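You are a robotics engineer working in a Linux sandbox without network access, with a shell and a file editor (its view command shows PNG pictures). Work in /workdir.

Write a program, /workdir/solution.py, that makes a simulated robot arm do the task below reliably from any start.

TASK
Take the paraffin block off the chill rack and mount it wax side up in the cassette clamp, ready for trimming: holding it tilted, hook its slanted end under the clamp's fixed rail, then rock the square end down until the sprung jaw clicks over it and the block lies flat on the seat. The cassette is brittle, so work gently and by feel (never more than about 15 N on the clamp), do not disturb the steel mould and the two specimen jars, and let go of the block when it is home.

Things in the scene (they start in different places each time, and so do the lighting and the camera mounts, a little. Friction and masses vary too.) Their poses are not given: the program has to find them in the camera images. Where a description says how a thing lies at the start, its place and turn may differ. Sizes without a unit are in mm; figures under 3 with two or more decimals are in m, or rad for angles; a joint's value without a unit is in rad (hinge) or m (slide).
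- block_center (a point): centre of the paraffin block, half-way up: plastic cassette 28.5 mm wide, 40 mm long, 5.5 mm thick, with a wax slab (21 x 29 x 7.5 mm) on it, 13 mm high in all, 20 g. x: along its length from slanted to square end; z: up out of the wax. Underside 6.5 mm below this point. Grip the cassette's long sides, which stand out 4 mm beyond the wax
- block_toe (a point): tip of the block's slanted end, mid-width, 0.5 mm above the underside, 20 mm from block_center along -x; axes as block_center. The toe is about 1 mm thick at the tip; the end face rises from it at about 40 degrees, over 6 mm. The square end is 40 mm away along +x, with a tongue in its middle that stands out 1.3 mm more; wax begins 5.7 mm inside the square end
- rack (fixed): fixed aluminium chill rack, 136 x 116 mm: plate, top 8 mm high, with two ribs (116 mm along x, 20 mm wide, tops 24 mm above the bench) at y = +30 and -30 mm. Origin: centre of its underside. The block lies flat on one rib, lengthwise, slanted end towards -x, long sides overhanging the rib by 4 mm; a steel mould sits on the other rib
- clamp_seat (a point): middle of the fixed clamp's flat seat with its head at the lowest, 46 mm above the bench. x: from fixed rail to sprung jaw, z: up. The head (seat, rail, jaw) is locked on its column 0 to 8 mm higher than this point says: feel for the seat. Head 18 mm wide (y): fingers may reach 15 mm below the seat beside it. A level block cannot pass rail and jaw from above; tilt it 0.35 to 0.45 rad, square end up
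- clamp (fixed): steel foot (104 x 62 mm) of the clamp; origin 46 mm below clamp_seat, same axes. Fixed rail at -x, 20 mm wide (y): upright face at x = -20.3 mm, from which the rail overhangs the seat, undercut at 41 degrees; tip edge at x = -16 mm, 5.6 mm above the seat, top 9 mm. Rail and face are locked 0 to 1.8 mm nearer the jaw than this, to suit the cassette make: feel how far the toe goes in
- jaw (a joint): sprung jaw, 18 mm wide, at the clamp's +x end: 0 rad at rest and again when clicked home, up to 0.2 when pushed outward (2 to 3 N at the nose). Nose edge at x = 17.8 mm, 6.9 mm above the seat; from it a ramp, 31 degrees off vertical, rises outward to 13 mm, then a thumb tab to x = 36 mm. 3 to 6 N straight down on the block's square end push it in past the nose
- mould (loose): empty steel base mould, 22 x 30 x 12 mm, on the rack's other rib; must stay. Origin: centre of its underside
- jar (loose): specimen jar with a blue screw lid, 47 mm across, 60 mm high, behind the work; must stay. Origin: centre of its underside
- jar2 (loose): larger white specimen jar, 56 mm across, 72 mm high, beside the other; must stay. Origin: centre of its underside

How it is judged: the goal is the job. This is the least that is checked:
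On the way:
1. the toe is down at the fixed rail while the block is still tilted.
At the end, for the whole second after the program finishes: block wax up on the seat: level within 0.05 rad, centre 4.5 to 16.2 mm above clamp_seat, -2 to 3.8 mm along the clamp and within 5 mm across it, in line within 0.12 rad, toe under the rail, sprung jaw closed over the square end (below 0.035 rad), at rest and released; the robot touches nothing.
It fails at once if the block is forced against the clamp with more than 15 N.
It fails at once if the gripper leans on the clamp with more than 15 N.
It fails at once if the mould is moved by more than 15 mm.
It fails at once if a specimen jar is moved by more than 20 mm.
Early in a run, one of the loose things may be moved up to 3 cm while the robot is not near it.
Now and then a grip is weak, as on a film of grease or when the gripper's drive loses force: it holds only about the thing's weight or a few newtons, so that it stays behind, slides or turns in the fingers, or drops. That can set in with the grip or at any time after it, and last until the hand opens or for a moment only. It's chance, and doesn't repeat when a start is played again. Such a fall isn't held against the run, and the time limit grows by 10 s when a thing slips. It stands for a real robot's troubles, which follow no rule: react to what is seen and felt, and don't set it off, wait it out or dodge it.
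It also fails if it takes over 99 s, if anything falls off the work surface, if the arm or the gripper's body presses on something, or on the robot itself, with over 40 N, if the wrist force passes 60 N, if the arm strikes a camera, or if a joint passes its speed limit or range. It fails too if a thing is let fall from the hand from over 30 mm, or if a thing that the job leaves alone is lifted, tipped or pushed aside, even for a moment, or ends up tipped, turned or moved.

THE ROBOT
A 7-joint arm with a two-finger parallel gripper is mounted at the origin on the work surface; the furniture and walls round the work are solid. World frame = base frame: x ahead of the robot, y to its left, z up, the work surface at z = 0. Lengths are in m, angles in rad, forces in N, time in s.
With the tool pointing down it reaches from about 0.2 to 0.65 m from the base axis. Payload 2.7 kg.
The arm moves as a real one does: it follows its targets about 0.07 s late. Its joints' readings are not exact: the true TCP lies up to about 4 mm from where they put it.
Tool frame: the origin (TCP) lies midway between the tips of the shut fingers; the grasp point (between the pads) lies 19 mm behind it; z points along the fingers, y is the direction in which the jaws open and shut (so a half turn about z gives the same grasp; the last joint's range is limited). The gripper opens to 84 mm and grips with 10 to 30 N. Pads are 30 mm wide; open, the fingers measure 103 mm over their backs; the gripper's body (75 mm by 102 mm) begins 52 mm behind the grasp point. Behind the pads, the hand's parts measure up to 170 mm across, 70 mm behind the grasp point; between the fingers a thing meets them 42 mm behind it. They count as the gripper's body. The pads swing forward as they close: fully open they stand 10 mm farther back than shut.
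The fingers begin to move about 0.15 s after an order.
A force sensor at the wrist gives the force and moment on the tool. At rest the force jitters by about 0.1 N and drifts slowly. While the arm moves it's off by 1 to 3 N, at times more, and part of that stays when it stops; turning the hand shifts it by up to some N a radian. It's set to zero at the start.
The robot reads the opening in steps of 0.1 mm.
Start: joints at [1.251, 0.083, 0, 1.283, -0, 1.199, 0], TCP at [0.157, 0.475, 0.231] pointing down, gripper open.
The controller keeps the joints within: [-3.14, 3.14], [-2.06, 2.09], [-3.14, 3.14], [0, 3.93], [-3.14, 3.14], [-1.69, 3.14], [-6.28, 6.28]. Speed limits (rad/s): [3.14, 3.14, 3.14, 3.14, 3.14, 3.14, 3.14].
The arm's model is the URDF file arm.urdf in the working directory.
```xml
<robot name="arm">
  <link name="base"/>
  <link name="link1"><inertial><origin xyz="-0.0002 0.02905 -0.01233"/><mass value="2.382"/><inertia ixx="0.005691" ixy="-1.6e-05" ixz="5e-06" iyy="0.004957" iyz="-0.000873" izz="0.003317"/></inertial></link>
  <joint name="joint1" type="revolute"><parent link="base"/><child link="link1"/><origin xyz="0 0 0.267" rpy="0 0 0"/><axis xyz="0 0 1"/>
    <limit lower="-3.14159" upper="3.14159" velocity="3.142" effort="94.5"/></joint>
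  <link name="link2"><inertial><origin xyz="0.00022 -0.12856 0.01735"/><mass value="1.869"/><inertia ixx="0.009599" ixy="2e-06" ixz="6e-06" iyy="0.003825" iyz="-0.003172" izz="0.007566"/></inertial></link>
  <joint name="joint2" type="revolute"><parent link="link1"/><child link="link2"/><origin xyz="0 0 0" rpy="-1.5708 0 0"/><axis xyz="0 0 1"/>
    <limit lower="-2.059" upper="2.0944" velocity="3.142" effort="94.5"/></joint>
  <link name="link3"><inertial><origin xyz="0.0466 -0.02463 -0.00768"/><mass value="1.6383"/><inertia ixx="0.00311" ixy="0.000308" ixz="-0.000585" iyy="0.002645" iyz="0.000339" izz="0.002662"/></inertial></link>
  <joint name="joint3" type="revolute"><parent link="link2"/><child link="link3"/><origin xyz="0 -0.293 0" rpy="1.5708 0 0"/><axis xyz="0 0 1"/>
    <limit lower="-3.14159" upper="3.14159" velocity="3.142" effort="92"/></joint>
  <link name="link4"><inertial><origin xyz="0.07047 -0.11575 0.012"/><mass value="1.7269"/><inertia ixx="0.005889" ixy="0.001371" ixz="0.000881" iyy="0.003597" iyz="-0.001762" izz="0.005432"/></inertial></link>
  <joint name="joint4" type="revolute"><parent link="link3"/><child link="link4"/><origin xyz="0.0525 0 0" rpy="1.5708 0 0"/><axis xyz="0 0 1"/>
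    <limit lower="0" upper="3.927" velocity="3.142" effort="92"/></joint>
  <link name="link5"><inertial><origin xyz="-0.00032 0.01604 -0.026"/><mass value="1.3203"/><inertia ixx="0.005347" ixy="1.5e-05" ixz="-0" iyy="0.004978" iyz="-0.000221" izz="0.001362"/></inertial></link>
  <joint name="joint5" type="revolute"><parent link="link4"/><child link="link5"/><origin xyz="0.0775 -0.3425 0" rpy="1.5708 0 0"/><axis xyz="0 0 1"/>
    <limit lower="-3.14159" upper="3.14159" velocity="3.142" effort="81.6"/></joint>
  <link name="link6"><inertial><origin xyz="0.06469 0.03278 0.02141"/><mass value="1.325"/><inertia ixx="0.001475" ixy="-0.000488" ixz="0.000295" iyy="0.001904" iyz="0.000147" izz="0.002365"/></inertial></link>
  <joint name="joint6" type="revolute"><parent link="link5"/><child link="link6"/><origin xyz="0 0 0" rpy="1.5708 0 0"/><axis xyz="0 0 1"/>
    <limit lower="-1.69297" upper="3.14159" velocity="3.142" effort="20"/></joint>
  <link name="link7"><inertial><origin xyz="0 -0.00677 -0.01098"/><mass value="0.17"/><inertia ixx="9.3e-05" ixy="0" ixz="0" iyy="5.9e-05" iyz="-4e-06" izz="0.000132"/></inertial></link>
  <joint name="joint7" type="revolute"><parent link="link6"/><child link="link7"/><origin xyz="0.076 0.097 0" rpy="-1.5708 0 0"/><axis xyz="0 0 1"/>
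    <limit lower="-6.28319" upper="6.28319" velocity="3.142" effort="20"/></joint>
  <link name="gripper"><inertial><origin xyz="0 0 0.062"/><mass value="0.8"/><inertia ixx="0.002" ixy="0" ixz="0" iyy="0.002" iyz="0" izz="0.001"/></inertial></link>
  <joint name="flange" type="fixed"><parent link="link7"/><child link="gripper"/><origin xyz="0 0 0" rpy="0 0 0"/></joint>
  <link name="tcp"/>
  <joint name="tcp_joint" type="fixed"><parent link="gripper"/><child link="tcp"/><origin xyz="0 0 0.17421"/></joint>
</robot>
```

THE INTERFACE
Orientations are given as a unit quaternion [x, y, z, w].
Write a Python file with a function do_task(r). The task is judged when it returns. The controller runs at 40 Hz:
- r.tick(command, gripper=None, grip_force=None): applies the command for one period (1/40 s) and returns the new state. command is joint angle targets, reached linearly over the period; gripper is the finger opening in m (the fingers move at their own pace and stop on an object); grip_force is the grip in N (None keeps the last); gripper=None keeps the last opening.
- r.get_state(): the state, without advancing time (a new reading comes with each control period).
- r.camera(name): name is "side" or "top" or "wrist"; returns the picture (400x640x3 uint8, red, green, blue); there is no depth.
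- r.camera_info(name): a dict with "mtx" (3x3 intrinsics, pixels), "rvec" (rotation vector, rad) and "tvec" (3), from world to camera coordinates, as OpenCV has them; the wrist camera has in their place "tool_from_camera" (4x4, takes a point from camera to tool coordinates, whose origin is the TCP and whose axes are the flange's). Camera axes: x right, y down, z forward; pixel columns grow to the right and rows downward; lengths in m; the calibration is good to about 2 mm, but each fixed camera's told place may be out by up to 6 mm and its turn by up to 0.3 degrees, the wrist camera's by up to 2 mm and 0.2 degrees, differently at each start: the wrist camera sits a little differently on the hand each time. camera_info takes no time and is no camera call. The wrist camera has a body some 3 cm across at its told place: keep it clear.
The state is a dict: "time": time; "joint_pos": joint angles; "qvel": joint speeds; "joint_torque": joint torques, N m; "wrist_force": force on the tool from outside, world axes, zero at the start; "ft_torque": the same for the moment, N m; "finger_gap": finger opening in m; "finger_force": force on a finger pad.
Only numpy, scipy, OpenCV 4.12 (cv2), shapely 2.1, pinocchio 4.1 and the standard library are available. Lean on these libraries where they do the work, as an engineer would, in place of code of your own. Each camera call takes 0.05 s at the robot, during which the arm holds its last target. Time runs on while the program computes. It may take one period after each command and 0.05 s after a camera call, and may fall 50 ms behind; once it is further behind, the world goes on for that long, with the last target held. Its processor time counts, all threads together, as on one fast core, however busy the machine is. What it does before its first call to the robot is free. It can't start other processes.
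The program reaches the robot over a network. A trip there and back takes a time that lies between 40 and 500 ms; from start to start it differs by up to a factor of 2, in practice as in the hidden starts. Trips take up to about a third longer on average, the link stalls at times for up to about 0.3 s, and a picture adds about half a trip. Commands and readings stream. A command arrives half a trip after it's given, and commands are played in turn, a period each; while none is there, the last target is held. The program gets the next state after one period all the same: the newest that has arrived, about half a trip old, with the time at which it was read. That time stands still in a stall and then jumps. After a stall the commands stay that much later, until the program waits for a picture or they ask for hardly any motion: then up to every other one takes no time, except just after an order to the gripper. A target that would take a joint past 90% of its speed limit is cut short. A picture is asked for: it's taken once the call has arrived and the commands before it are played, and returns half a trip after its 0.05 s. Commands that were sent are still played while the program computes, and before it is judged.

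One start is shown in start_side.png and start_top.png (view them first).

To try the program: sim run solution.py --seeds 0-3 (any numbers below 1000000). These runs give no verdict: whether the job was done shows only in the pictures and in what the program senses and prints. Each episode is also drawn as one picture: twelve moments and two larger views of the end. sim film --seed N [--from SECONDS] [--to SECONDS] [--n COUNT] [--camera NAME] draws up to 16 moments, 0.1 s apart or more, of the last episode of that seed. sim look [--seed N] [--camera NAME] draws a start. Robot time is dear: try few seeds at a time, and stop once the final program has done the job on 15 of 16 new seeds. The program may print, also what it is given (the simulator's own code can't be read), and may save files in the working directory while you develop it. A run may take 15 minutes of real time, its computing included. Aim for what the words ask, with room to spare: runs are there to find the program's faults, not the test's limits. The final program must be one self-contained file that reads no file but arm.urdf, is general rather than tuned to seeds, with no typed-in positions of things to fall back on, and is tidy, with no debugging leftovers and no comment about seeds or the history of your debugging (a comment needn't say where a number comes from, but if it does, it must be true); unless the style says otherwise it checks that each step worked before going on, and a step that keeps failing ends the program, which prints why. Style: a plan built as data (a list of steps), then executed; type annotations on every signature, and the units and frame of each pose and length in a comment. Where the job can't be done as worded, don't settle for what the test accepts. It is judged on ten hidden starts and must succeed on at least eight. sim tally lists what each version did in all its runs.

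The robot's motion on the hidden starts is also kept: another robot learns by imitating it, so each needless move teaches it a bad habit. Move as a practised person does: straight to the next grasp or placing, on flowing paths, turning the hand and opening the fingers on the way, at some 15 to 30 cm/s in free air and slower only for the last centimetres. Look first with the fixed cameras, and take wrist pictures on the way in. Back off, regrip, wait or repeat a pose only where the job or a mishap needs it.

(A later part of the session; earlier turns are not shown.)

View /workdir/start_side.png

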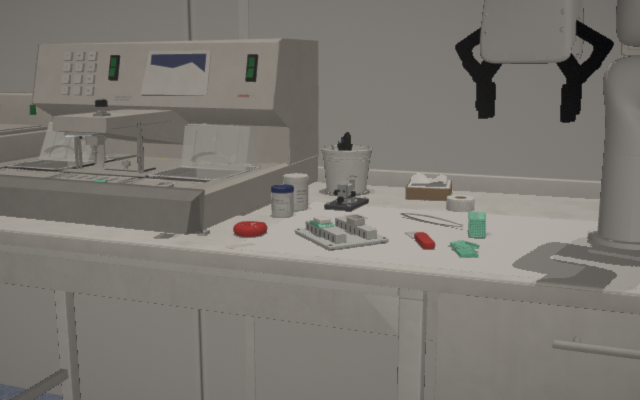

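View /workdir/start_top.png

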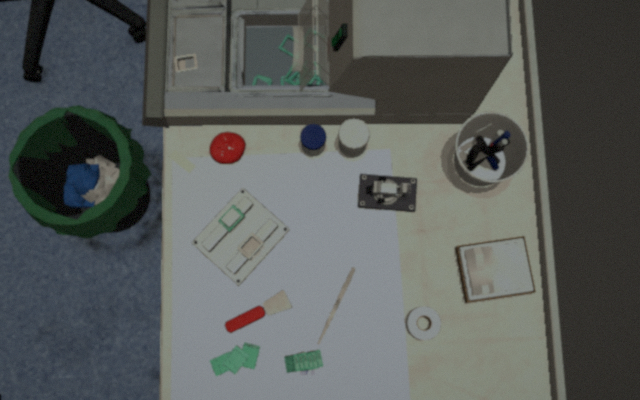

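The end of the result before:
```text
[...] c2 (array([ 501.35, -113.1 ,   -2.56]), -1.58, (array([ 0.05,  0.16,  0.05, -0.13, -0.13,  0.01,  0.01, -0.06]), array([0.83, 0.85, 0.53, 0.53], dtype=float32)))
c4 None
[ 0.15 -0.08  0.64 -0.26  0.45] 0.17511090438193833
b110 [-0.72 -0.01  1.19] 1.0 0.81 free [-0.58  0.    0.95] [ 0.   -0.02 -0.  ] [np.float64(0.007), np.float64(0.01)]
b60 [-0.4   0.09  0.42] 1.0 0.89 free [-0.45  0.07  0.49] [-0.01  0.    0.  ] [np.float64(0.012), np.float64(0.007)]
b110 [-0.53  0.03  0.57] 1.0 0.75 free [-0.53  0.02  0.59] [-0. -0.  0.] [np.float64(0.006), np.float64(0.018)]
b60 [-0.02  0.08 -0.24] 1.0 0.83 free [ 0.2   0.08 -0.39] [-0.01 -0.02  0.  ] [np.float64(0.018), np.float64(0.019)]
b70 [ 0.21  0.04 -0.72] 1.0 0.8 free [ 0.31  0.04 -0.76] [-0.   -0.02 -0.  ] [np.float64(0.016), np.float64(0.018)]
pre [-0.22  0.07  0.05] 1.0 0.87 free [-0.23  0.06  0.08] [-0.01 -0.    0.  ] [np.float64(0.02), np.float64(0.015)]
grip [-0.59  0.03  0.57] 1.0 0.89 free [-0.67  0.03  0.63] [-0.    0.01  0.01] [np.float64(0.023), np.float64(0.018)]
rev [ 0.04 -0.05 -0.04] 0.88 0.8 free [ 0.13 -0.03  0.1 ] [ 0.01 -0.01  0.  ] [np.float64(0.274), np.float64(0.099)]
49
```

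```bash
cd /workdir; cat > solution.py <<'E'
"""Take the paraffin block off the chill rack and mount it in the cassette clamp.

Lengths are in m, angles in rad, forces in N and times in s; MM marks a figure written in mm.
A pose is a 4x4 matrix that takes points from its own frame to the frame named in its comment.

Frames:
  world  the robot's base: x ahead, y to the left, z up from the bench
  tool   the TCP: z along the fingers, y across the jaws, the wrist camera on the +x side
  block  the block's centre: x from the slanted to the square end, z out of the wax
  toe    the block's axes, at the lower edge of its slanted end
  clamp  the middle of the underside of the clamp's foot: x from the rail to the jaw, z up
  seat   the clamp's axes, at the middle of the seat with the head at its lowest
"""
from __future__ import annotations

import itertools
from collections import Counter, deque
from dataclasses import dataclass
from typing import Any, Callable, Optional, Sequence

import cv2
import numpy as np
import pinocchio as pin
from scipy.interpolate import BSpline
from scipy.ndimage import gaussian_filter1d, map_coordinates
from scipy.optimize import least_squares

cv2.setNumThreads(1)

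Array = np.ndarray
MM = 1e-3
DT = 1 / 40  # s, one control period


class Mishap(Exception):
    """A step did not do what it should; the message says what was seen or felt."""


# ---------------------------------------------------------------------------------------- geometry

def pose(xyz: Sequence[float] = (0, 0, 0), yaw: float = 0.0, tilt: float = 0.0) -> Array:
    """Pose at xyz (m, parent frame), turned by yaw about z, with its +x end raised by tilt."""
    frame = np.eye(4)
    frame[:3, :3] = pin.rpy.rpyToMatrix(0.0, -float(tilt), float(yaw))
    frame[:3, 3] = xyz
    return frame


def inv(frame: Array) -> Array:
    return np.linalg.inv(frame)


def apply(frame: Array, points: Array) -> Array:
    """Take points (m, ... x 3) from the pose's own frame to its parent's."""
    return points @ frame[:3, :3].T + frame[:3, 3]


def yaw_of(frame: Array) -> float:
    return float(np.arctan2(frame[1, 0], frame[0, 0]))


def tilt_of(frame: Array) -> float:
    return float(np.arcsin(frame[2, 0]))


def nudged(frame: Array, step: Array) -> Array:
    """The pose moved by step: a shift (m) and a rotation vector (rad) in its own axes."""
    return frame @ pin.SE3(pin.exp3(step[3:]), step[:3]).homogeneous


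def ease(share: Array | float) -> Array:
    """Smooth rise from 0 to 1."""
    share = np.clip(share, 0.0, 1.0)
    return share * share * (3 - 2 * share)


# Corners of the block's two parts as the camera sees them (m, block frame).
CASSETTE = MM * np.array([(x, y, z) for y in (-14.4, 14.4)
                          for x, z in ((-20, -6.5), (-20, -5.5), (-14.6, -1), (20, -1), (20, -6.5))])
WAX = MM * np.array([(x, y, -1) for x in (-14.1, 14.3) for y in (-10.3, 10.3)]
                    + [(x, y, 6.5) for x in (-13.7, 13.3) for y in (-10.9, 10.9)])
HALF_HEIGHT = 6.5 * MM                      # m, from the block's centre to its underside
TOE = pose((-20 * MM, 0, -HALF_HEIGHT))     # toe in the block frame
HOLE_PITCH = 3 * MM                         # m, along block y, of the holes at the square end
RIB_TOP = 24 * MM                           # m, world z

SEAT = pose((0, 0, 46 * MM))                # seat in the clamp frame
BOLTS = MM * np.array([(x, y, 16) for x in (-44, 44) for y in (-24, 24)])  # m, clamp frame
KNOB = MM * np.array([-35, 0, 24])          # m, clamp frame: the black knob behind the rail
HEAD_TRAVEL = 8 * MM                        # m, along seat z

# The hand holds the block with its camera on the toe's side.
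GRIP_DEPTH = 6 * MM                         # m, of the fingertips below the block's underside
GRASP = pose((0, 0, -HALF_HEIGHT - GRIP_DEPTH)) @ np.diag([-1.0, 1, -1, 1])  # tool in the block frame
GRIP_FORCE = 20.0                           # N
OPEN_GAP = 46 * MM                          # m, between the pads: clears the block and the mould
HELD_GAP = (26 * MM, 30 * MM)               # m, between the pads with the cassette's sides in them
LOOK_HEIGHT = 50 * MM                       # m, world z above the grasp, for pictures of the block

HOOK_TILT = 0.43                            # rad, square end up
LANDING_X = -10.5 * MM                      # m, seat x of the toe: clear of both rail and jaw
SIGHT_TOE = pose((LANDING_X, 0, 58 * MM), tilt=0.12)                      # toe in the seat frame
HOVER_TOE = pose((LANDING_X, 0, HEAD_TRAVEL + 2.5 * MM), tilt=HOOK_TILT)  # toe in the seat frame

FREE_SPEED = 0.28                           # m/s
NEAR_SPEED = 0.10                           # m/s
CONTACT_LIMIT = 11.0                        # N, at which work on the clamp is broken off
BUMP_LIMIT = 12.0                           # N, at which a move in free air is broken off


# ------------------------------------------------------------------------------------------ vision

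@dataclass
class View:
    """A picture, with the 3x4 matrix that takes world points (m) to its pixels."""
    image: Array
    matrix: Array

    def project(self, points: Array) -> Array:
        """Pixels (column, row) of points (m, world)."""
        rays = points @ self.matrix[:, :3].T + self.matrix[:, 3]
        return rays[..., :2] / rays[..., 2:]

    def ground(self, pixel: Array, height: float) -> Array:
        """The point (m, world) at world z = height that is seen at a pixel."""
        plane = np.c_[self.matrix[:, :2], self.matrix[:, 2:] @ (height, 1)]
        x, y, scale = np.linalg.solve(plane, np.r_[pixel, 1])
        return np.array([x / scale, y / scale, height])

    def flat(self, frame: Array, half: Sequence[int], pitch: float) -> Array:
        """Plan view of the xy plane of frame (world): half pixels each way, pitch m apart."""
        grid = np.array([[pitch, 0, -half[0] * pitch], [0, pitch, -half[1] * pitch], [0, 0, 0], [0, 0, 1]])
        return cv2.warpPerspective(self.image, self.matrix @ frame @ grid, (2 * half[0] + 1, 2 * half[1] + 1),
                                   flags=cv2.INTER_LINEAR | cv2.WARP_INVERSE_MAP,
                                   borderMode=cv2.BORDER_REPLICATE).astype(np.float32)


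@dataclass
class Patch:
    """A green region of a picture: its mask and points on its border (pixels)."""
    mask: Array
    border: Array


@dataclass
class Fit:
    """A block pose (world) and how well it explains a patch, from 0 to 1."""
    block: Array
    quality: float


def greenness(image: Array) -> tuple[Array, Array]:
    """Excess of green over white-balanced red, and the same as a share of the brightness."""
    rgb = cv2.GaussianBlur(image.astype(np.float32), (0, 0), 0.7)
    sample = rgb[::4, ::4].reshape(-1, 3)
    sample = sample[sample[:, 1] >= np.median(sample[:, 1])]
    red, green = rgb[..., 0] * float(np.median(sample[:, 1] / (sample[:, 0] + 1))), rgb[..., 1]
    share = (green - red) / (green + red + 40)
    share[rgb[..., 2] > green + 8] = 0
    return green - red, share


def find_frame(view: View, height: float, outer: Array, inner: Array,
               measure: Callable[[Array], Array]) -> tuple[Array, float]:
    """Search the arm's reach, at world z = height, for a rectangular frame in which measure is high.

    outer and inner are the frame's half sizes (m). Returns its pose (world; good to a half
    turn) and the correlation there.
    """
    pitch, half = 2 * MM, (140, 190)  # m per pixel; pixels along world x and y
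    area = pose((0.43, 0, height))    # middle of the searched area in the world frame
    plan = measure(view.flat(area, half, pitch))
    radius = int(np.linalg.norm(outer) / pitch) + 3
    rows, columns = np.mgrid[-radius:radius + 1, -radius:radius + 1]
    cells = pitch * np.dstack([columns, rows, 0 * rows])  # m, world axes
    best = (area, -1.0)
    for yaw in np.arange(0, np.pi, np.pi / 36):
        local = np.abs(apply(pose(yaw=-yaw), cells)[..., :2])
        outside_of, hole = (np.clip((size - local) / pitch + 0.5, 0, 1).prod(2) for size in (outer, inner))
        template = cv2.GaussianBlur(np.float32(outside_of - hole), (0, 0), 0.8)
        _, score, _, at = cv2.minMaxLoc(cv2.matchTemplate(plan, template, cv2.TM_CCOEFF_NORMED))
        if score > best[1]:
            best = area @ pose((*(np.add(at, radius) - half) * pitch, 0), yaw), score
    return best


def spot_block(view: View) -> Array:
    """Rough block pose (world; good to a half turn) from above: a green frame round the wax."""
    block, score = find_frame(view, RIB_TOP + HALF_HEIGHT, MM * np.array([20, 14.3]), MM * np.array([14.5, 10.5]),
                              lambda plan: np.maximum(greenness(plan)[1], 0.0))
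    if score < 0.65:
        raise Mishap("the top camera does not show the block")
    return block


def spot_clamp(view: View) -> Array:
    """Rough clamp pose (world) from above: a dark foot, with the black knob at the rail's end."""
    def darkness(plan: Array) -> Array:
        grey = plan.mean(2)
        return -np.clip(grey / np.percentile(grey, 75), 0.45, 0.7).astype(np.float32)

    foot, score = find_frame(view, 10 * MM, MM * np.array([52, 31]), MM * np.array([12, 6]), darkness)
    if score < 0.65:
        raise Mishap("the top camera does not show the clamp")
    ends = [pose((0, 0, -foot[2, 3])) @ foot @ pose(yaw=turn) for turn in (0, np.pi)]
    return min(ends, key=lambda clamp: view.flat(clamp @ pose(KNOB), (2, 3), MM).mean())


def green_patches(view: View, near: Array, reach: float) -> list[Patch]:
    """Green regions within reach (m) of the point near (m, world), the nearest first."""
    excess, share = greenness(view.image)
    green = cv2.morphologyEx(np.uint8(share > 0.085), cv2.MORPH_CLOSE, np.ones((3, 3), np.uint8))
    count, labels, _, centres = cv2.connectedComponentsWithStats(cv2.dilate(green, np.ones((7, 7), np.uint8)))
    sizes = np.bincount(labels[green > 0], minlength=count)
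    distance = {label: np.linalg.norm(view.ground(centres[label], near[2]) - near)
                for label in range(1, count) if 150 < sizes[label] < 6000}
    masks = [green * (labels == label) for label in sorted(distance, key=distance.get) if distance[label] < reach]
    patches = [Patch(mask, border_of(mask, excess)) for mask in masks]
    return [patch for patch in patches if len(patch.border) > 40]


def border_of(mask: Array, excess: Array) -> Array:
    """Points on a mask's border, each moved to where the green falls off most steeply."""
    across = np.arange(-2.0, 3.1, 0.25)  # pixels, outward
    points = [np.empty((0, 2))]
    for contour in cv2.findContours(mask, cv2.RETR_LIST, cv2.CHAIN_APPROX_NONE)[0]:
        if len(contour) < 36:
            continue
        line = gaussian_filter1d(contour[:, 0].astype(float), 1.5, axis=0, mode="wrap")
        tangent = np.roll(line, -1, 0) - np.roll(line, 1, 0)
        outward = tangent[:, ::-1] * (-1, 1) / (np.linalg.norm(tangent, axis=1, keepdims=True) + 1e-9)
        rays = line[:, None] + across[:, None] * outward[:, None]
        fall = -np.gradient(map_coordinates(excess, (rays[..., 1], rays[..., 0]), order=1), axis=1)
        weight = np.clip(fall - 0.5 * fall.max(1, keepdims=True), 0, None) + 1e-9
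        points.append((rays * weight[..., None]).sum(1) / weight.sum(1, keepdims=True))
    return np.vstack(points)


def outline(view: View, block: Array, solid: Array) -> Array:
    """Silhouette (pixels) of a convex part of the block at pose block (world)."""
    corners = view.project(apply(block, solid))
    return corners[cv2.convexHull(np.float32(corners), returnPoints=False)[:, 0]]


def beyond(polygon: Array, points: Array) -> Array:
    """How far each point lies outside a convex polygon (pixels; negative inside)."""
    side = np.roll(polygon, -1, 0) - polygon
    normal = side[:, ::-1] * (1, -1) / (np.linalg.norm(side, axis=1, keepdims=True) + 1e-9)
    return (points @ normal.T - (normal * polygon).sum(1)).max(1)


def fit_block(view: View, patch: Patch, guess: Array, spread: Array) -> Fit:
    """Fit the cassette's outline, less the wax's, to a patch.

    guess is a block pose (world); spread is how far it may be out, as a step for nudged.
    """
    def middle(points: Array) -> Array:
        return view.ground((points.min(0) + points.max(0)) / 2, guess[2, 3])

    def misfit(step: Array) -> Array:
        block, points = nudged(start, step * spread), patch.border[::2]
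        return np.maximum(beyond(outline(view, block, CASSETTE), points), -beyond(outline(view, block, WAX), points))

    def cost(step: Array, scale: float) -> Array:
        error = misfit(step)
        return np.r_[np.sign(error) * scale * np.sqrt(np.log1p((error / scale) ** 2)), step]

    start = pose(middle(patch.border) - middle(outline(view, guess, CASSETTE))) @ guess
    step = np.zeros(6)
    for scale in (3.0, 0.6):  # pixels
        step = least_squares(cost, step, args=(scale,), method="lm", xtol=1e-3, ftol=1e-3, max_nfev=100).x
    block = nudged(start, step * spread)
    model = np.zeros_like(patch.mask)
    for solid, value in ((CASSETTE, 1), (WAX, 0)):
        cv2.fillConvexPoly(model, np.int32(16 * outline(view, block, solid)), value, shift=4)
    overlap = (model & patch.mask).sum() / (model | patch.mask).sum()
    return Fit(block, float(np.sqrt(overlap * np.mean(np.abs(misfit(step)) < 1.0))))


def best_fit(view: View, patches: Sequence[Patch], guesses: Sequence[Array], spread: Array) -> Optional[Fit]:
    """The best fit from several guesses (block poses, world), or None if none looks like the block."""
    fits = []
    for patch, guess in itertools.product(patches, guesses):
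        fits.append(fit_block(view, patch, guess, spread))
        if fits[-1].quality > 0.85:
            break
    return max((fit for fit in fits if fit.quality > 0.6), key=lambda fit: fit.quality, default=None)


def shows_holes(view: View, block: Array) -> bool:
    """Whether the -x end of block (world) has the rows of holes that mark the square end."""
    excess = greenness(view.image)[0]
    across = np.arange(-12, 12, 0.25) * MM  # m, block y
    contrast = []
    for along in np.arange(-20, -15.9, 0.5) * MM:  # m, block x
        pixels = view.project(apply(block, np.array([(along, y, -MM) for y in across])))
        row = np.maximum(map_coordinates(excess, pixels.T[::-1], order=1), 0)
        ripple = (row + 10) / gaussian_filter1d(row + 10, 8) - 1
        contrast.append(2 * abs(np.mean(ripple * np.exp(2j * np.pi * across / HOLE_PITCH))))
    return max(contrast) > 0.05


def fit_clamp(view: View, guess: Array) -> Optional[Array]:
    """Clamp pose (world) from the four bolts in its foot, searched for round guess (world)."""
    pitch, half = 0.4 * MM, (190, 140)  # m per pixel; pixels along clamp x and y
    plane = guess @ pose((0, 0, BOLTS[0, 2]))
    grey = np.log(view.flat(plane, half, pitch).mean(2) + 10)
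    radius = np.hypot(*np.mgrid[-13:14, -13:14]) * pitch
    head = cv2.GaussianBlur(np.float32((radius > 1.8 * MM) & (radius < 4.3 * MM)), (0, 0), 1.5)
    match = cv2.matchTemplate(grey, head, cv2.TM_CCOEFF_NORMED, mask=np.float32(radius < 5.2 * MM))
    match = np.pad(np.nan_to_num(match, posinf=0, neginf=0), 13)

    tolerant, span = cv2.dilate(match, np.ones((7, 7), np.uint8)), 50
    layouts = []
    for turn, size in itertools.product(np.linspace(-0.1, 0.1, 9), np.linspace(0.96, 1.04, 5)):
        spots = np.int32(np.round(size * apply(pose(yaw=turn), BOLTS)[:, :2] / pitch + half))
        _, score, _, at = cv2.minMaxLoc(sum(tolerant[v - span:v + span + 1, u - span:u + span + 1] for u, v in spots))
        layouts.append((score, spots + at - span))

    bolts, pixels = [], []
    for bolt, (u, v) in zip(BOLTS, max(layouts, key=lambda layout: layout[0])[1]):
        window = match[v - 6:v + 7, u - 6:u + 7]
        if window.max() > 0.4:
            peak = cv2.moments(np.clip(window - 0.8 * window.max(), 0, None))
            spot = np.array([u - 6 + peak["m10"] / peak["m00"], v - 6 + peak["m01"] / peak["m00"]])
            bolts.append(bolt)
            pixels.append(view.project(apply(plane, np.r_[(spot - half) * pitch, 0])))
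    if len(bolts) < 3:
        return None

    def placed(change: Array) -> Array:
        return guess @ pose(change[:3] * MM, change[3])

    fit = least_squares(lambda change: (view.project(apply(placed(change), np.array(bolts))) - pixels).ravel(),
                        np.zeros(4))
    return placed(fit.x) if np.abs(fit.fun).max() < 0.8 else None


# ------------------------------------------------------------------------------------------ motion

class Arm:
    """Streams tool poses to the robot and keeps its newest readings."""

    def __init__(self, robot: Any) -> None:
        self.model = pin.buildModelFromUrdf("arm.urdf")
        self.data = self.model.createData()
        self.tcp = self.model.getFrameId("tcp")
        self.robot = robot
        self.state = robot.get_state()
        self.joints = np.array(self.state["joint_pos"])  # rad, the last command
        self.previous = self.joints                      # rad, the command before it
        self.forces = deque([np.zeros(3)], maxlen=6)     # N, world axes, the newest last

    def forward(self, joints: Array) -> Array:
        """Tool pose (world) at the given joint angles."""
        pin.framesForwardKinematics(self.model, self.data, np.asarray(joints))
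        return self.data.oMf[self.tcp].homogeneous.copy()

    def solve(self, tool: Array, joints: Array) -> Array:
        """Joint angles near joints for a tool pose (world); joint 3 is left alone, keeping the elbow up."""
        for _ in range(30):
            now = self.forward(joints)
            error = np.r_[tool[:3, 3] - now[:3, 3], pin.log3(tool[:3, :3] @ now[:3, :3].T)]
            if np.abs(error).max() < 2e-6:
                break
            jacobian = pin.computeFrameJacobian(self.model, self.data, joints, self.tcp, pin.LOCAL_WORLD_ALIGNED)
            jacobian[:, 2] = 0
            joints = joints + jacobian.T @ np.linalg.solve(jacobian @ jacobian.T + 1e-5 * np.eye(6), error)
        margin = np.minimum(joints - self.model.lowerPositionLimit, self.model.upperPositionLimit - joints)
        if np.abs(error).max() > 1e-3 or margin.min() < 0.03:
            raise Mishap("the place is out of the arm's reach")
        return joints

    @property
    def target(self) -> Array:
        """Commanded tool pose (world)."""
        return self.forward(self.joints)

    @property
    def tool(self) -> Array:
        """Tool pose (world) in the newest reading."""
        return self.forward(self.state["joint_pos"])

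    @property
    def holding(self) -> bool:
        return HELD_GAP[0] < self.state["finger_gap"] < HELD_GAP[1]

    def force(self, readings: int = 3) -> Array:
        """Force on the tool (N, world axes), averaged over the newest readings."""
        return np.mean(list(self.forces)[-readings:], axis=0)

    def tick(self, joints: Array, gap: Optional[float] = None) -> None:
        self.state = self.robot.tick(joints, gap, GRIP_FORCE)
        self.previous, self.joints = self.joints, joints
        self.forces.append(np.array(self.state["wrist_force"]))

    def send(self, tool: Array) -> None:
        """Command a tool pose (world) for one period."""
        self.tick(self.solve(tool, self.joints))

    def wait_for(self, done: Callable[[], bool], timeout: float, gap: Optional[float] = None) -> bool:
        """Hold still, the fingers ordered to gap (m), until done; False if the time runs out."""
        for _ in range(int(timeout / DT)):
            self.tick(self.joints, gap)
            gap = None
            if done():
                return True
        return False

    def settle(self) -> None:
        """Wait until the readings show the arm at rest on its target."""
        self.wait_for(lambda: np.linalg.norm((self.tool - self.target)[:3, 3]) < 0.15 * MM
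                      and np.abs(self.state["qvel"]).max() < 0.004, 1.2)

    def brake(self) -> None:
        speed = self.joints - self.previous
        for share in np.linspace(0.85, 0, 7):
            self.tick(self.joints + share * speed)

    def glide(self, goal: Array, speed: float, via: Sequence[Array] = (), point: Array = np.eye(4),
              turn: tuple[float, float] = (0.0, 1.0), gap: Optional[float] = None,
              watch: Callable[[], None] = lambda: None) -> None:
        """Move the frame point (tool) to goal (world) on a smooth curve shaped by via (m, world).

        The hand turns over the share of the path given by turn, and the fingers go to gap (m) on
        the way. watch runs every period and may raise Mishap, which brakes the arm.
        """
        start = self.target @ point
        control = np.array([start[:3, 3], *via, goal[:3, 3]])
        degree = min(3, len(control) - 1)
        knots = np.r_[[0] * degree, np.linspace(0, 1, len(control) - degree + 1), [1] * degree]
        curve = BSpline(knots, control, degree)(np.linspace(0, 1, 200))
        arc = np.r_[0, np.cumsum(np.linalg.norm(np.diff(curve, axis=0), axis=1) + 1e-9)]  # m
        rotation = pin.log3(start[:3, :3].T @ goal[:3, :3])

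        ramp = 0.45  # s, to speed up and to slow down
        cruise = max(arc[-1] / speed, 1.5 * np.linalg.norm(rotation) / (1.4 * (turn[1] - turn[0])), ramp)  # s
        times = np.arange(DT, cruise + ramp, DT)
        pace = ease(times / ramp) * ease((cruise + ramp - times) / ramp)
        zero, back = self.force(), inv(point)
        try:
            for share in np.cumsum(pace) / pace.sum():
                frame = np.eye(4)
                frame[:3, 3] = [np.interp(share * arc[-1], arc, axis) for axis in curve.T]
                frame[:3, :3] = start[:3, :3] @ pin.exp3(rotation * ease((share - turn[0]) / (turn[1] - turn[0])))
                joints, before = self.solve(frame @ back, self.joints), self.joints
                parts = int(np.abs(joints - before).max() / (2.4 * DT)) + 1  # keeps joints under 2.4 rad/s
                for part in range(1, parts + 1):
                    self.tick(before + (joints - before) * part / parts, gap)
                    gap = None
                watch()
                if np.linalg.norm(self.force() - zero) > BUMP_LIMIT:
                    raise Mishap("the hand bumped into something")
        except Mishap:
            self.brake()
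            raise

    def top_view(self) -> View:
        info = self.robot.camera_info("top")
        extrinsic = np.c_[cv2.Rodrigues(np.array(info["rvec"], float))[0], info["tvec"]]
        return View(self.robot.camera("top"), np.array(info["mtx"]) @ extrinsic)

    def wrist_view(self) -> View:
        for _ in range(3):  # the arm follows its target a little late
            self.tick(self.joints)
        image, info = self.robot.camera("wrist"), self.robot.camera_info("wrist")
        self.state = self.robot.get_state()
        return View(image, np.array(info["mtx"]) @ inv(self.target @ np.array(info["tool_from_camera"]))[:3])


class Touch:
    """Leads a frame on the hand through the xz plane of a reference frame, feeling as it goes.

    The readings come late, so the force is bounded by how far the command may lead the measured
    position: the arm yields like a spring, of about 6 N/mm up and down and 2.5 N/mm sideways.
    """

    def __init__(self, arm: Arm, reference: Array, point: Array) -> None:
        self.arm = arm
        self.reference = reference  # world
        self.point = point          # tool
        arm.settle()
        self.zero = arm.force(4)    # N, world axes
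        self.start = inv(reference) @ arm.target @ point                # reference frame
        self.x, self.z = self.start[0, 3], self.start[2, 3]             # m, commanded, reference frame
        self.tilt = tilt_of(self.start)                                 # rad, commanded
        self.at = self.start[:3, 3]                                     # m, measured, reference frame
        self.force = np.zeros(3)                                        # N, reference axes

    def step(self) -> None:
        """Command x, z and tilt for one period, and take the newest readings."""
        frame = pose((self.x, self.start[1, 3], self.z), tilt=self.tilt - tilt_of(self.start))
        frame[:3, :3] = frame[:3, :3] @ self.start[:3, :3]
        self.arm.send(self.reference @ frame @ inv(self.point))
        self.at = (inv(self.reference) @ self.arm.tool @ self.point)[:3, 3]
        self.force = self.reference[:3, :3].T @ (self.arm.force() - self.zero)
        if np.linalg.norm(self.force) > CONTACT_LIMIT:
            raise Mishap(f"the contact force rose to {np.linalg.norm(self.force):.0f} N")

    def descend(self, floor: float) -> bool:
        """Go down until something is felt; False if floor (m, reference z) is reached first."""
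        for _ in range(int(15 / DT)):
            self.z = min(self.z, max(self.z - 3.5 * MM * DT, self.at[2] - 1.1 * MM, floor))
            self.step()
            if self.force[2] > 1.5 and self.at[2] < self.start[2, 3] + MM:
                return True
            if self.at[2] < floor + 0.1 * MM:
                break
        return False

    def press(self, least: float, most: float) -> None:
        """Steer the command to lie between least and most (m) below the measured height."""
        wanted = np.clip(self.z, self.at[2] - most, self.at[2] - least)
        self.z += np.clip(wanted - self.z, -2 * MM * DT, 5 * MM * DT)


# ------------------------------------------------------------------------------------------- steps

class Job:
    """What is known of the scene, and the steps that act on it. A step that fails raises Mishap."""

    def __init__(self, arm: Arm) -> None:
        self.arm = arm
        self.block = np.eye(4)                   # world, where it was last seen or let go
        self.clamp = np.eye(4)                   # world
        self.held = inv(GRASP)                   # block in the tool frame
        self.clamp_sighted = False               # the wrist camera has located the clamp
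        self.astray = False                      # the block has left its place on the rack by mishap
        self.seat_z: Optional[float] = None      # m, seat frame: the seat's height as felt
        self.on_seat = False                     # the block was found with its toe already on the seat
        self.touch: Optional[Touch] = None

    @property
    def seat(self) -> Array:
        """Seat frame (world)."""
        return self.clamp @ SEAT

    def check_grip(self) -> None:
        """Follow the block while it is in the fingers, and raise Mishap once it is not."""
        if not self.arm.holding:
            raise Mishap("the block slipped out of the fingers")
        self.block = self.arm.tool @ self.held

    def survey(self) -> None:
        view = self.arm.top_view()
        self.clamp, block = spot_clamp(view), spot_block(view)
        # Its ends look alike from up there: take the one that asks the least of the wrist.
        easy = self.clamp[:2, 0] + block[:2, 3] / np.linalg.norm(block[:2, 3])
        self.block = block if block[:2, 0] @ easy > 0 else block @ pose(yaw=np.pi)

    def inspect(self) -> None:
        """Bring the open hand over the block and locate it with the wrist camera."""
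        for _ in range(4):
            above = pose(self.block[:3, 3] + (0, 0, LOOK_HEIGHT), yaw_of(self.block))  # world
            self.arm.glide(above @ GRASP, FREE_SPEED, gap=OPEN_GAP)
            self.locate(self.arm.wrist_view())
            offset = inv(above) @ self.block
            if np.linalg.norm(offset[:2, 3]) < 20 * MM and abs(yaw_of(offset)) < 0.4:
                self.on_seat = self.toe_on_seat()
                return
        raise Mishap("the pictures of the block do not agree")

    def locate(self, view: View) -> None:
        """Update the block's pose from a wrist picture."""
        place, yaw = self.block[:3, 3], yaw_of(self.block)  # m and rad, world
        if self.astray:
            patches = green_patches(view, place, 0.15)[:3]
            guesses = [pose(place, yaw + turn, tilt) for tilt in (0, 0.35) for turn in (0, 0.8, -0.8, 1.6)]
            spread = np.array([10 * MM, 10 * MM, 30 * MM, 0.1, 0.2, 0.5])
        else:
            patches = green_patches(view, place, 0.06)
            guesses = [pose((*place[:2], RIB_TOP + HALF_HEIGHT), yaw + turn) for turn in (0, 0.5, -0.5)]
            spread = np.array([10 * MM, 10 * MM, 3 * MM, 1e-4, 1e-4, 0.3])
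        fit = best_fit(view, patches, guesses, spread)
        if fit is None:
            raise Mishap("the wrist camera does not show the block lying wax up")
        self.block = fit.block @ pose(yaw=np.pi) if shows_holes(view, fit.block) else fit.block

    def toe_on_seat(self) -> bool:
        """Whether the block lies in line with the clamp, its toe on the seat."""
        toe = inv(self.seat) @ self.block @ TOE  # seat frame
        x, y, z = toe[:3, 3]
        down = tilt_of(toe) > 0.22 or (self.seat_z is not None and abs(z - self.seat_z) < 3.5 * MM)
        return bool(self.clamp_sighted and down and -23 * MM < x < -5 * MM and abs(y) < 3 * MM
                    and -3 * MM < z < HEAD_TRAVEL + 3 * MM and abs(yaw_of(toe)) < 0.08)

    def grip(self) -> None:
        arm = self.arm
        if self.on_seat:
            self.block = pose(self.block[:3, 3], yaw_of(self.clamp), tilt_of(self.block))
        elif self.block[2, 2] > np.cos(0.07):
            self.block = pose(self.block[:3, 3], yaw_of(self.block))
        grasp = self.block @ GRASP  # tool, world
        feel = self.astray and self.block[2, 3] < RIB_TOP  # the fingertips may meet what it lies on
        goal = pose((0, 0, GRIP_DEPTH + 5 * MM if feel else 0)) @ grasp
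        via = [goal[:3, 3] + height * self.block[:3, 2] for height in (35 * MM, 25 * MM)]
        arm.glide(goal, NEAR_SPEED, via, turn=(0.0, 0.6))
        if feel:
            touch = Touch(arm, pose(grasp[:3, 3], yaw_of(self.block)), np.eye(4))
            if touch.descend(0.0):
                arm.glide(pose((0, 0, 1.8 * MM)) @ arm.tool, NEAR_SPEED)
        self.held = inv(arm.target) @ self.block
        if not arm.wait_for(lambda: arm.holding and arm.state["finger_force"] > 0.6 * GRIP_FORCE, 2.5, gap=0.0):
            raise Mishap(f"no firm grip: {arm.state['finger_force']:.0f} N at {arm.state['finger_gap'] / MM:.1f} mm")

    def carry(self) -> None:
        """Lift the block straight off, and swing it to above the clamp."""
        point = self.held @ TOE  # tool frame
        start, goal = self.arm.target @ point, self.seat @ SIGHT_TOE  # world
        above = np.r_[start[:2, 3], max(goal[2, 3], start[2, 3] + 30 * MM)]  # m, world
        via = [(start[:3, 3] + above) / 2, above, (above + goal[:3, 3]) / 2]
        self.arm.glide(goal, FREE_SPEED, via, point, turn=(0.15, 1.0), watch=self.check_grip)

    def sight(self) -> None:
        """Locate the clamp and the block in the fingers in one picture, so that camera errors cancel."""
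        view = self.arm.wrist_view()
        self.check_grip()
        clamp = fit_clamp(view, self.clamp)
        if clamp is None and not self.clamp_sighted:
            self.arm.glide(pose((0, 0, 15 * MM)) @ self.arm.target, NEAR_SPEED, watch=self.check_grip)
            view = self.arm.wrist_view()
            clamp = fit_clamp(view, self.clamp)
            if clamp is None:
                raise Mishap("the wrist camera does not show the clamp's bolts")
        self.clamp, self.clamp_sighted = self.clamp if clamp is None else clamp, True

        expected = self.arm.target @ self.held  # block, world
        patches = green_patches(view, expected[:3, 3], 40 * MM)
        fit = best_fit(view, patches, [expected @ pose(tilt=tilt) for tilt in (0, 0.4, -0.4)],
                       np.array([10 * MM, 10 * MM, 10 * MM, 1e-4, 0.2, 1e-4]))
        if fit is None:
            raise Mishap("the wrist camera does not show the block in the fingers")
        if not self.astray and abs(tilt_of(inv(expected) @ fit.block)) < 0.05:
            # It has not turned since it lay level on the rack, which gives its tilt better than a picture.
            fit = fit_block(view, patches[0], expected, np.array([10 * MM, 10 * MM, 2 * MM, 1e-4, 1e-4, 1e-4]))
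        self.held = inv(self.arm.target) @ fit.block

    def lower(self) -> None:
        """Tilt the block and bring its toe to just above the highest that the seat can be."""
        goal = self.seat @ HOVER_TOE  # world
        via = [goal[:3, 3] + (0, 0, height) for height in (30 * MM, 20 * MM)]
        self.arm.glide(goal, NEAR_SPEED / 2, via, self.held @ TOE, turn=(0.0, 0.9), watch=self.check_grip)

    def feel_seat(self) -> None:
        touch = self.touch = Touch(self.arm, self.seat, self.held @ TOE)
        found = touch.descend(touch.z - 3 * MM if self.on_seat else -2.5 * MM)
        self.check_grip()
        if not found:
            raise Mishap("the seat was not felt")
        self.seat_z = touch.at[2]

    def hook(self) -> None:
        """Slide the toe along the seat until the rail stops it."""
        touch = self.touch
        for _ in range(int(8 / DT)):
            touch.x = min(touch.x, max(touch.x - 6 * MM * DT, touch.at[0] - 2.2 * MM))
            touch.press(0.15 * MM, 0.3 * MM)
            touch.step()
            self.check_grip()
            if touch.at[0] < -22.5 * MM or touch.at[2] < self.seat_z - 2 * MM:
                break
            if touch.force[0] - max(touch.force[2], 0.0) > 2.0:  # more than friction on the seat explains
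                if touch.at[0] > -12.5 * MM:
                    raise Mishap("the toe stuck short of the rail")
                return
        raise Mishap("the rail was not felt")

    def rock(self) -> None:
        """Turn the block level about its toe, keeping the toe down and against the rail."""
        touch = self.touch
        tilt, deepest = touch.tilt, touch.at[0] - 4.5 * MM  # rad; m, seat x
        count = int((0.8 + abs(tilt) / 0.25) / DT)
        for share in ease(np.arange(1, count + 1) / count):
            touch.tilt = tilt * (1 - share)
            touch.x += np.clip(max(touch.at[0] - 1.0 * MM, deepest) - touch.x, -3 * MM * DT, 3 * MM * DT)
            touch.press(0.35 * MM, 0.9 * MM)
            touch.step()
            self.check_grip()

    def release(self) -> None:
        """Open the fingers and draw them straight up, clear of the block."""
        arm = self.arm
        if arm.holding:
            self.block = arm.target @ self.held
        if not arm.wait_for(lambda: arm.state["finger_gap"] > HELD_GAP[1] + 2 * MM, 3.0, gap=OPEN_GAP):
            raise Mishap("the fingers do not open")
        start = arm.target[:3, 3]  # m, world
        goal = pose((*self.block[:2, 3], self.block[2, 3] + LOOK_HEIGHT), yaw_of(self.block)) @ GRASP
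        arm.glide(goal, NEAR_SPEED * 1.5, [start + (0, 0, 25 * MM)], turn=(0.3, 1.0))

    def confirm(self) -> None:
        """See that the block lies flat on the seat, which it can only do under both rail and jaw."""
        self.astray = True
        self.locate(self.arm.wrist_view())
        block = inv(self.seat) @ self.block  # seat frame
        x, y, z = block[:3, 3] - (0, 0, self.seat_z + HALF_HEIGHT)
        if abs(tilt_of(block)) > 0.07 or abs(z) > 3 * MM or abs(x - MM) > 3.5 * MM:
            raise Mishap(f"the block is not home: tilted {tilt_of(block):.2f} rad, {z / MM:.1f} mm high")
        if abs(y) > 4 * MM or abs(yaw_of(block)) > 0.1:
            raise Mishap(f"the block is out of line: {y / MM:.1f} mm, {yaw_of(block):.2f} rad")

    def let_go(self) -> None:
        """After a mishap: leave the block where it rests, or find where it fell."""
        self.astray = True
        self.release()

    def carry_on(self) -> None:
        """After a mishap that needs nothing put right."""


# -------------------------------------------------------------------------------------------- plan

@dataclass(frozen=True)
class Step:
    name: str
    action: Callable[[Job], None]
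    recovery: Callable[[Job], None]  # what to do when the action fails
    resume: str                      # the step to go on from after that
    needed: Callable[[Job], bool] = lambda job: True


def off_seat(job: Job) -> bool:
    return not job.on_seat


PLAN = [
    Step("survey", Job.survey, Job.carry_on, resume="survey"),
    Step("inspect", Job.inspect, Job.carry_on, resume="inspect"),
    Step("grip", Job.grip, Job.let_go, resume="inspect"),
    Step("carry", Job.carry, Job.let_go, resume="inspect", needed=off_seat),
    Step("sight", Job.sight, Job.let_go, resume="inspect", needed=off_seat),
    Step("lower", Job.lower, Job.let_go, resume="inspect", needed=off_seat),
    Step("feel seat", Job.feel_seat, Job.let_go, resume="inspect"),
    Step("hook", Job.hook, Job.let_go, resume="inspect"),
    Step("rock", Job.rock, Job.let_go, resume="inspect"),
    Step("release", Job.release, Job.carry_on, resume="release"),
    Step("confirm", Job.confirm, Job.carry_on, resume="inspect"),
]
MAX_FAILURES = 3  # of any one step


def execute(plan: Sequence[Step], job: Job) -> None:
    """Run the steps in order, recovering from mishaps until one step has failed too often."""
    names = [step.name for step in plan]
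    failures: Counter[str] = Counter()
    index = 0
    while index < len(plan):
        step = plan[index]
        try:
            if step.needed(job):
                step.action(job)
            index += 1
        except Mishap as mishap:
            failures[step.name] += 1
            print(f"{job.arm.state['time']:.1f} s, {step.name}: {mishap}")
            if failures[step.name] >= MAX_FAILURES:
                raise Mishap(f"'{step.name}' keeps failing: {mishap}") from mishap
            step.recovery(job)
            index = names.index(step.resume)


def do_task(r: Any) -> None:
    try:
        execute(PLAN, Job(Arm(r)))
        print("The block is mounted.")
    except Mishap as mishap:
        print(f"Stopped: {mishap}")
E
cat > harness.txt <<'E'


# ---- development recorder
import pickle, time as _t, dataclasses
np.set_printoptions(precision=2, suppress=True, linewidth=160)
class Rec:
    def __init__(s, r): s.r=r; s.log=[]; s.marks=[]; s.views=[]; s.hook=None
    def tick(s,q,g=None,f=None):
        if s.hook: q,g,f=s.hook(s,q,g,f)
        st=s.r.tick(q,g,f); s.log.append((np.array(q),st)); return st
    def __getattr__(s,n): return getattr(s.r,n)
_do=do_task
def do_task(r):
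    global PLAN
    rec=Rec(r); J={}; rec.J=J; rec.hook=globals().get('FAULT')
    for nm in ('wrist_view','top_view'):
        def mk(o):
            def f(a):
                v=o(a); rec.views.append(dict(step=rec.marks[-1][1],image=v.image,matrix=v.matrix,tool=a.target,meas=a.tool,**{k:getattr(J['j'],k) for k in('block','clamp','held','astray','seat_z')})); return v
            return f
        setattr(Arm,nm,mk(getattr(Arm,nm)))
    out=[]
    def wrap(st):
        def f(j):
            J['j']=j; rec.marks.append((len(rec.log),st.name)); st.action(j); t=j.arm.state['time']; n=st.name; x=''
            if n=='inspect': x=f'{j.block[:3,3]*1e3} yaw {yaw_of(j.block):.2f} tilt {tilt_of(j.block):.2f} on_seat {j.on_seat}'
            if n=='sight': h=GRASP@j.held; x=f'clamp {j.clamp[:3,3]*1e3} {yaw_of(j.clamp):.2f} held {h[:3,3]*1e3} {tilt_of(h):.3f}'
            if n in('feel seat','hook','rock'): x=f'{j.touch.at*1e3}'
            if n=='confirm': b=inv(j.seat)@j.block; x=f'{b[:3,3]*1e3-(0,0,j.seat_z*1e3+6.5)} tilt {tilt_of(b):.3f} yaw {yaw_of(b):.3f}'
            print(f'{t:.1f} {n} {x}',end='\n' if n in('inspect','sight','rock','confirm') else ' | ')
        return dataclasses.replace(st,action=f)
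    PLAN=[wrap(s) for s in PLAN]
    try: _do(rec)
    finally:
        j=J['j']; fn=f'/workdir/d/r_{_t.time():.3f}.pkl'; print(fn)
        pickle.dump(dict(log=rec.log,marks=rec.marks,views=rec.views,seat=j.seat,held=j.held,block=j.block),open(fn,'wb'))
E
cat > v7.py <<'E'
from solution import *
import pickle,glob
D=pickle.load(open(sorted(glob.glob('d/p0*'))[0],'rb')); ci=D['top'][1]
Mx=ci['mtx']@np.c_[cv2.Rodrigues(ci['rvec'])[0],ci['tvec']]
import solution, time
o=solution.find_frame; sc=[]
def ff(*a): r=o(*a); sc.append(round(r[1],2)); return r
solution.find_frame=ff
ims=[]
for i in list(range(1,7))+list(range(9,45)):
    v=View(cv2.imread(f'pics/look_{i}.png')[:,:,::-1].copy(),Mx); sc.clear(); t=time.time()
    try: c=spot_clamp(v); b=spot_block(v)
    except Mishap as e: print(i,e,sc); continue
    easy=c[:2,0]+b[:2,3]/np.linalg.norm(b[:2,3])
    if b[:2,0]@easy<0: b=b@pose(yaw=np.pi)
    k=[round(float(v.flat(c@pose(yaw=a)@pose(KNOB),(2,3),MM).mean())) for a in (0,np.pi)]
    print(i,sc,np.round(b[:2,3],3),round(yaw_of(b),2),np.round(c[:2,3],3),round(yaw_of(c),2),k,round(b[:2,0]@easy/np.linalg.norm(easy),2),round(time.time()-t,2))
E
python3 v7.py
```

```text
1 [0.86, 0.91] [0.442 0.128] -1.57 [ 0.514 -0.114] -1.4 [18, 82] 0.53 0.35
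2 [0.88, 1.0] [ 0.606 -0.172] 0.0 [ 0.554 -0.108] -1.66 [14, 69] 0.57 0.41
3 [0.85, 1.0] [ 0.428 -0.194] 0.0 [ 0.528 -0.11 ] -1.92 [19, 50] 0.39 0.37
4 [0.91, 1.0] [ 0.472 -0.202] -1.66 [ 0.57 -0.13] -1.22 [25, 78] 0.66 0.4
5 [0.81, 0.95] [0.456 0.212] -0.35 [ 0.498 -0.092] -1.48 [19, 100] 0.98 0.37
6 [0.78, 1.0] [0.196 0.326] 0.26 [ 0.514 -0.152] -1.92 [18, 57] 0.76 0.39
9 [0.86, 1.0] [ 0.58  -0.172] 0.0 [ 0.482 -0.082] -1.83 [41, 84] 0.49 0.37
10 [0.83, 0.91] [0.486 0.088] -1.75 [ 0.508 -0.11 ] -1.92 [22, 41] 0.64 0.37
11 [0.79, 1.0] [0.406 0.34 ] 0.09 [ 0.546 -0.106] -1.48 [18, 95] 0.89 0.37
12 [0.84, 1.0] [ 0.666 -0.19 ] 0.35 [ 0.556 -0.07 ] -1.4 [43, 92] 0.38 0.38
13 [0.87, 0.9] [0.432 0.204] -1.05 [ 0.444 -0.136] -1.66 [16, 90] 0.91 0.41
14 [0.74, 1.0] [0.21  0.348] 0.7 [ 0.526 -0.126] -1.83 [51, 100] 0.45 0.39
15 [0.82, 0.9] [0.494 0.204] -1.05 [ 0.574 -0.116] -1.31 [21, 103] 0.83 0.29
16 [0.84, 1.0] [ 0.406 -0.196] 0.0 [ 0.526 -0.136] -1.48 [35, 90] 0.57 0.41
17 [0.88, 0.89] [0.536 0.142] -1.05 [ 0.446 -0.118] -1.22 [15, 96] 0.84 0.43
18 [0.84, 1.0] [ 0.458 -0.18 ] 0.0 [ 0.5   -0.082] -1.57 [28, 85] 0.56 0.34
19 [0.74, 0.88] [0.428 0.192] -1.05 [ 0.546 -0.118] -1.31 [26, 91] 0.82 0.35
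20 [0.87, 0.89] [0.488 0.228] -0.87 [ 0.46 -0.12] -1.83 [30, 77] 0.98 0.41
21 [0.78, 1.0] [0.2   0.336] 0.7 [ 0.52 -0.05] -1.31 [23, 109] 0.67 0.38
22 [0.84, 0.92] [0.534 0.082] -1.31 [ 0.566 -0.124] -1.57 [11, 43] 0.83 0.34
23 [0.74, 1.0] [0.196 0.336] 0.09 [ 0.51  -0.086] -1.92 [50, 83] 0.86 0.34
24 [0.85, 1.0] [ 0.454 -0.164] 0.0 [ 0.586 -0.096] -1.57 [43, 74] 0.57 0.36
25 [0.82, 1.0] [ 0.268 -0.25 ] 0.0 [ 0.578 -0.124] -1.75 [36, 61] 0.32 0.37
26 [0.8, 0.92] [0.518 0.102] -1.13 [ 0.574 -0.08 ] -1.48 [8, 71] 0.88 0.36
27 [0.81, 0.86] [0.542 0.142] -1.48 [ 0.54  -0.116] -1.13 [16, 126] 0.5 0.35
28 [0.83, 1.0] [ 0.598 -0.146] 0.09 [ 0.408 -0.15 ] -1.66 [13, 100] 0.51 0.36
29 [0.77, 0.86] [0.564 0.152] -1.05 [ 0.514 -0.134] -1.66 [17, 81] 0.94 0.38
30 [0.77, 0.88] [0.568 0.114] -0.96 [ 0.518 -0.134] -1.75 [18, 69] 0.98 0.4
31 [0.78, 0.93] [0.464 0.158] -1.4 [ 0.542 -0.124] -1.48 [16, 82] 0.68 0.36
32 [0.82, 0.92] [0.496 0.176] -1.4 [ 0.51  -0.102] -1.66 [12, 82] 0.74 0.39
33 [0.81, 0.92] [0.49  0.124] -0.79 [ 0.53  -0.128] -1.22 [47, 121] 0.96 0.28
34 [0.84, 1.0] [ 0.568 -0.216] 0.0 [ 0.516 -0.158] -1.22 [45, 103] 0.7 0.44
35 [0.8, 0.91] [0.462 0.192] -1.22 [ 0.454 -0.14 ] -1.31 [39, 127] 0.72 0.39
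36 [0.82, 1.0] [0.208 0.334] 0.0 [ 0.526 -0.096] -1.57 [16, 55] 0.96 0.3
37 [0.8, 1.0] [0.202 0.288] 0.44 [ 0.478 -0.154] -1.31 [36, 113] 0.82 0.37
38 [0.77, 1.0] [0.202 0.114] -0.79 [ 0.512 -0.136] -1.57 [23, 100] 0.97 0.38
39 [0.83, 1.0] [ 0.364 -0.174] 0.0 [ 0.5   -0.132] -1.92 [40, 69] 0.38 0.39
40 [0.85, 0.89] [0.53 0.13] -0.7 [ 0.482 -0.136] -1.66 [40, 80] 1.0 0.39
41 [0.81, 1.0] [ 0.68  -0.212] -2.18 [ 0.45 -0.11] -1.4 [44, 109] 0.24 0.37
42 [0.84, 1.0] [0.182 0.108] 0.79 [ 0.534 -0.114] -1.66 [17, 91] 0.22 0.38
43 [0.77, 1.0] [ 0.568 -0.198] 0.0 [ 0.544 -0.164] -1.75 [10, 50] 0.51 0.37
44 [0.82, 0.92] [0.524 0.146] -1.22 [ 0.516 -0.116] -1.4 [12, 71] 0.79 0.38
```

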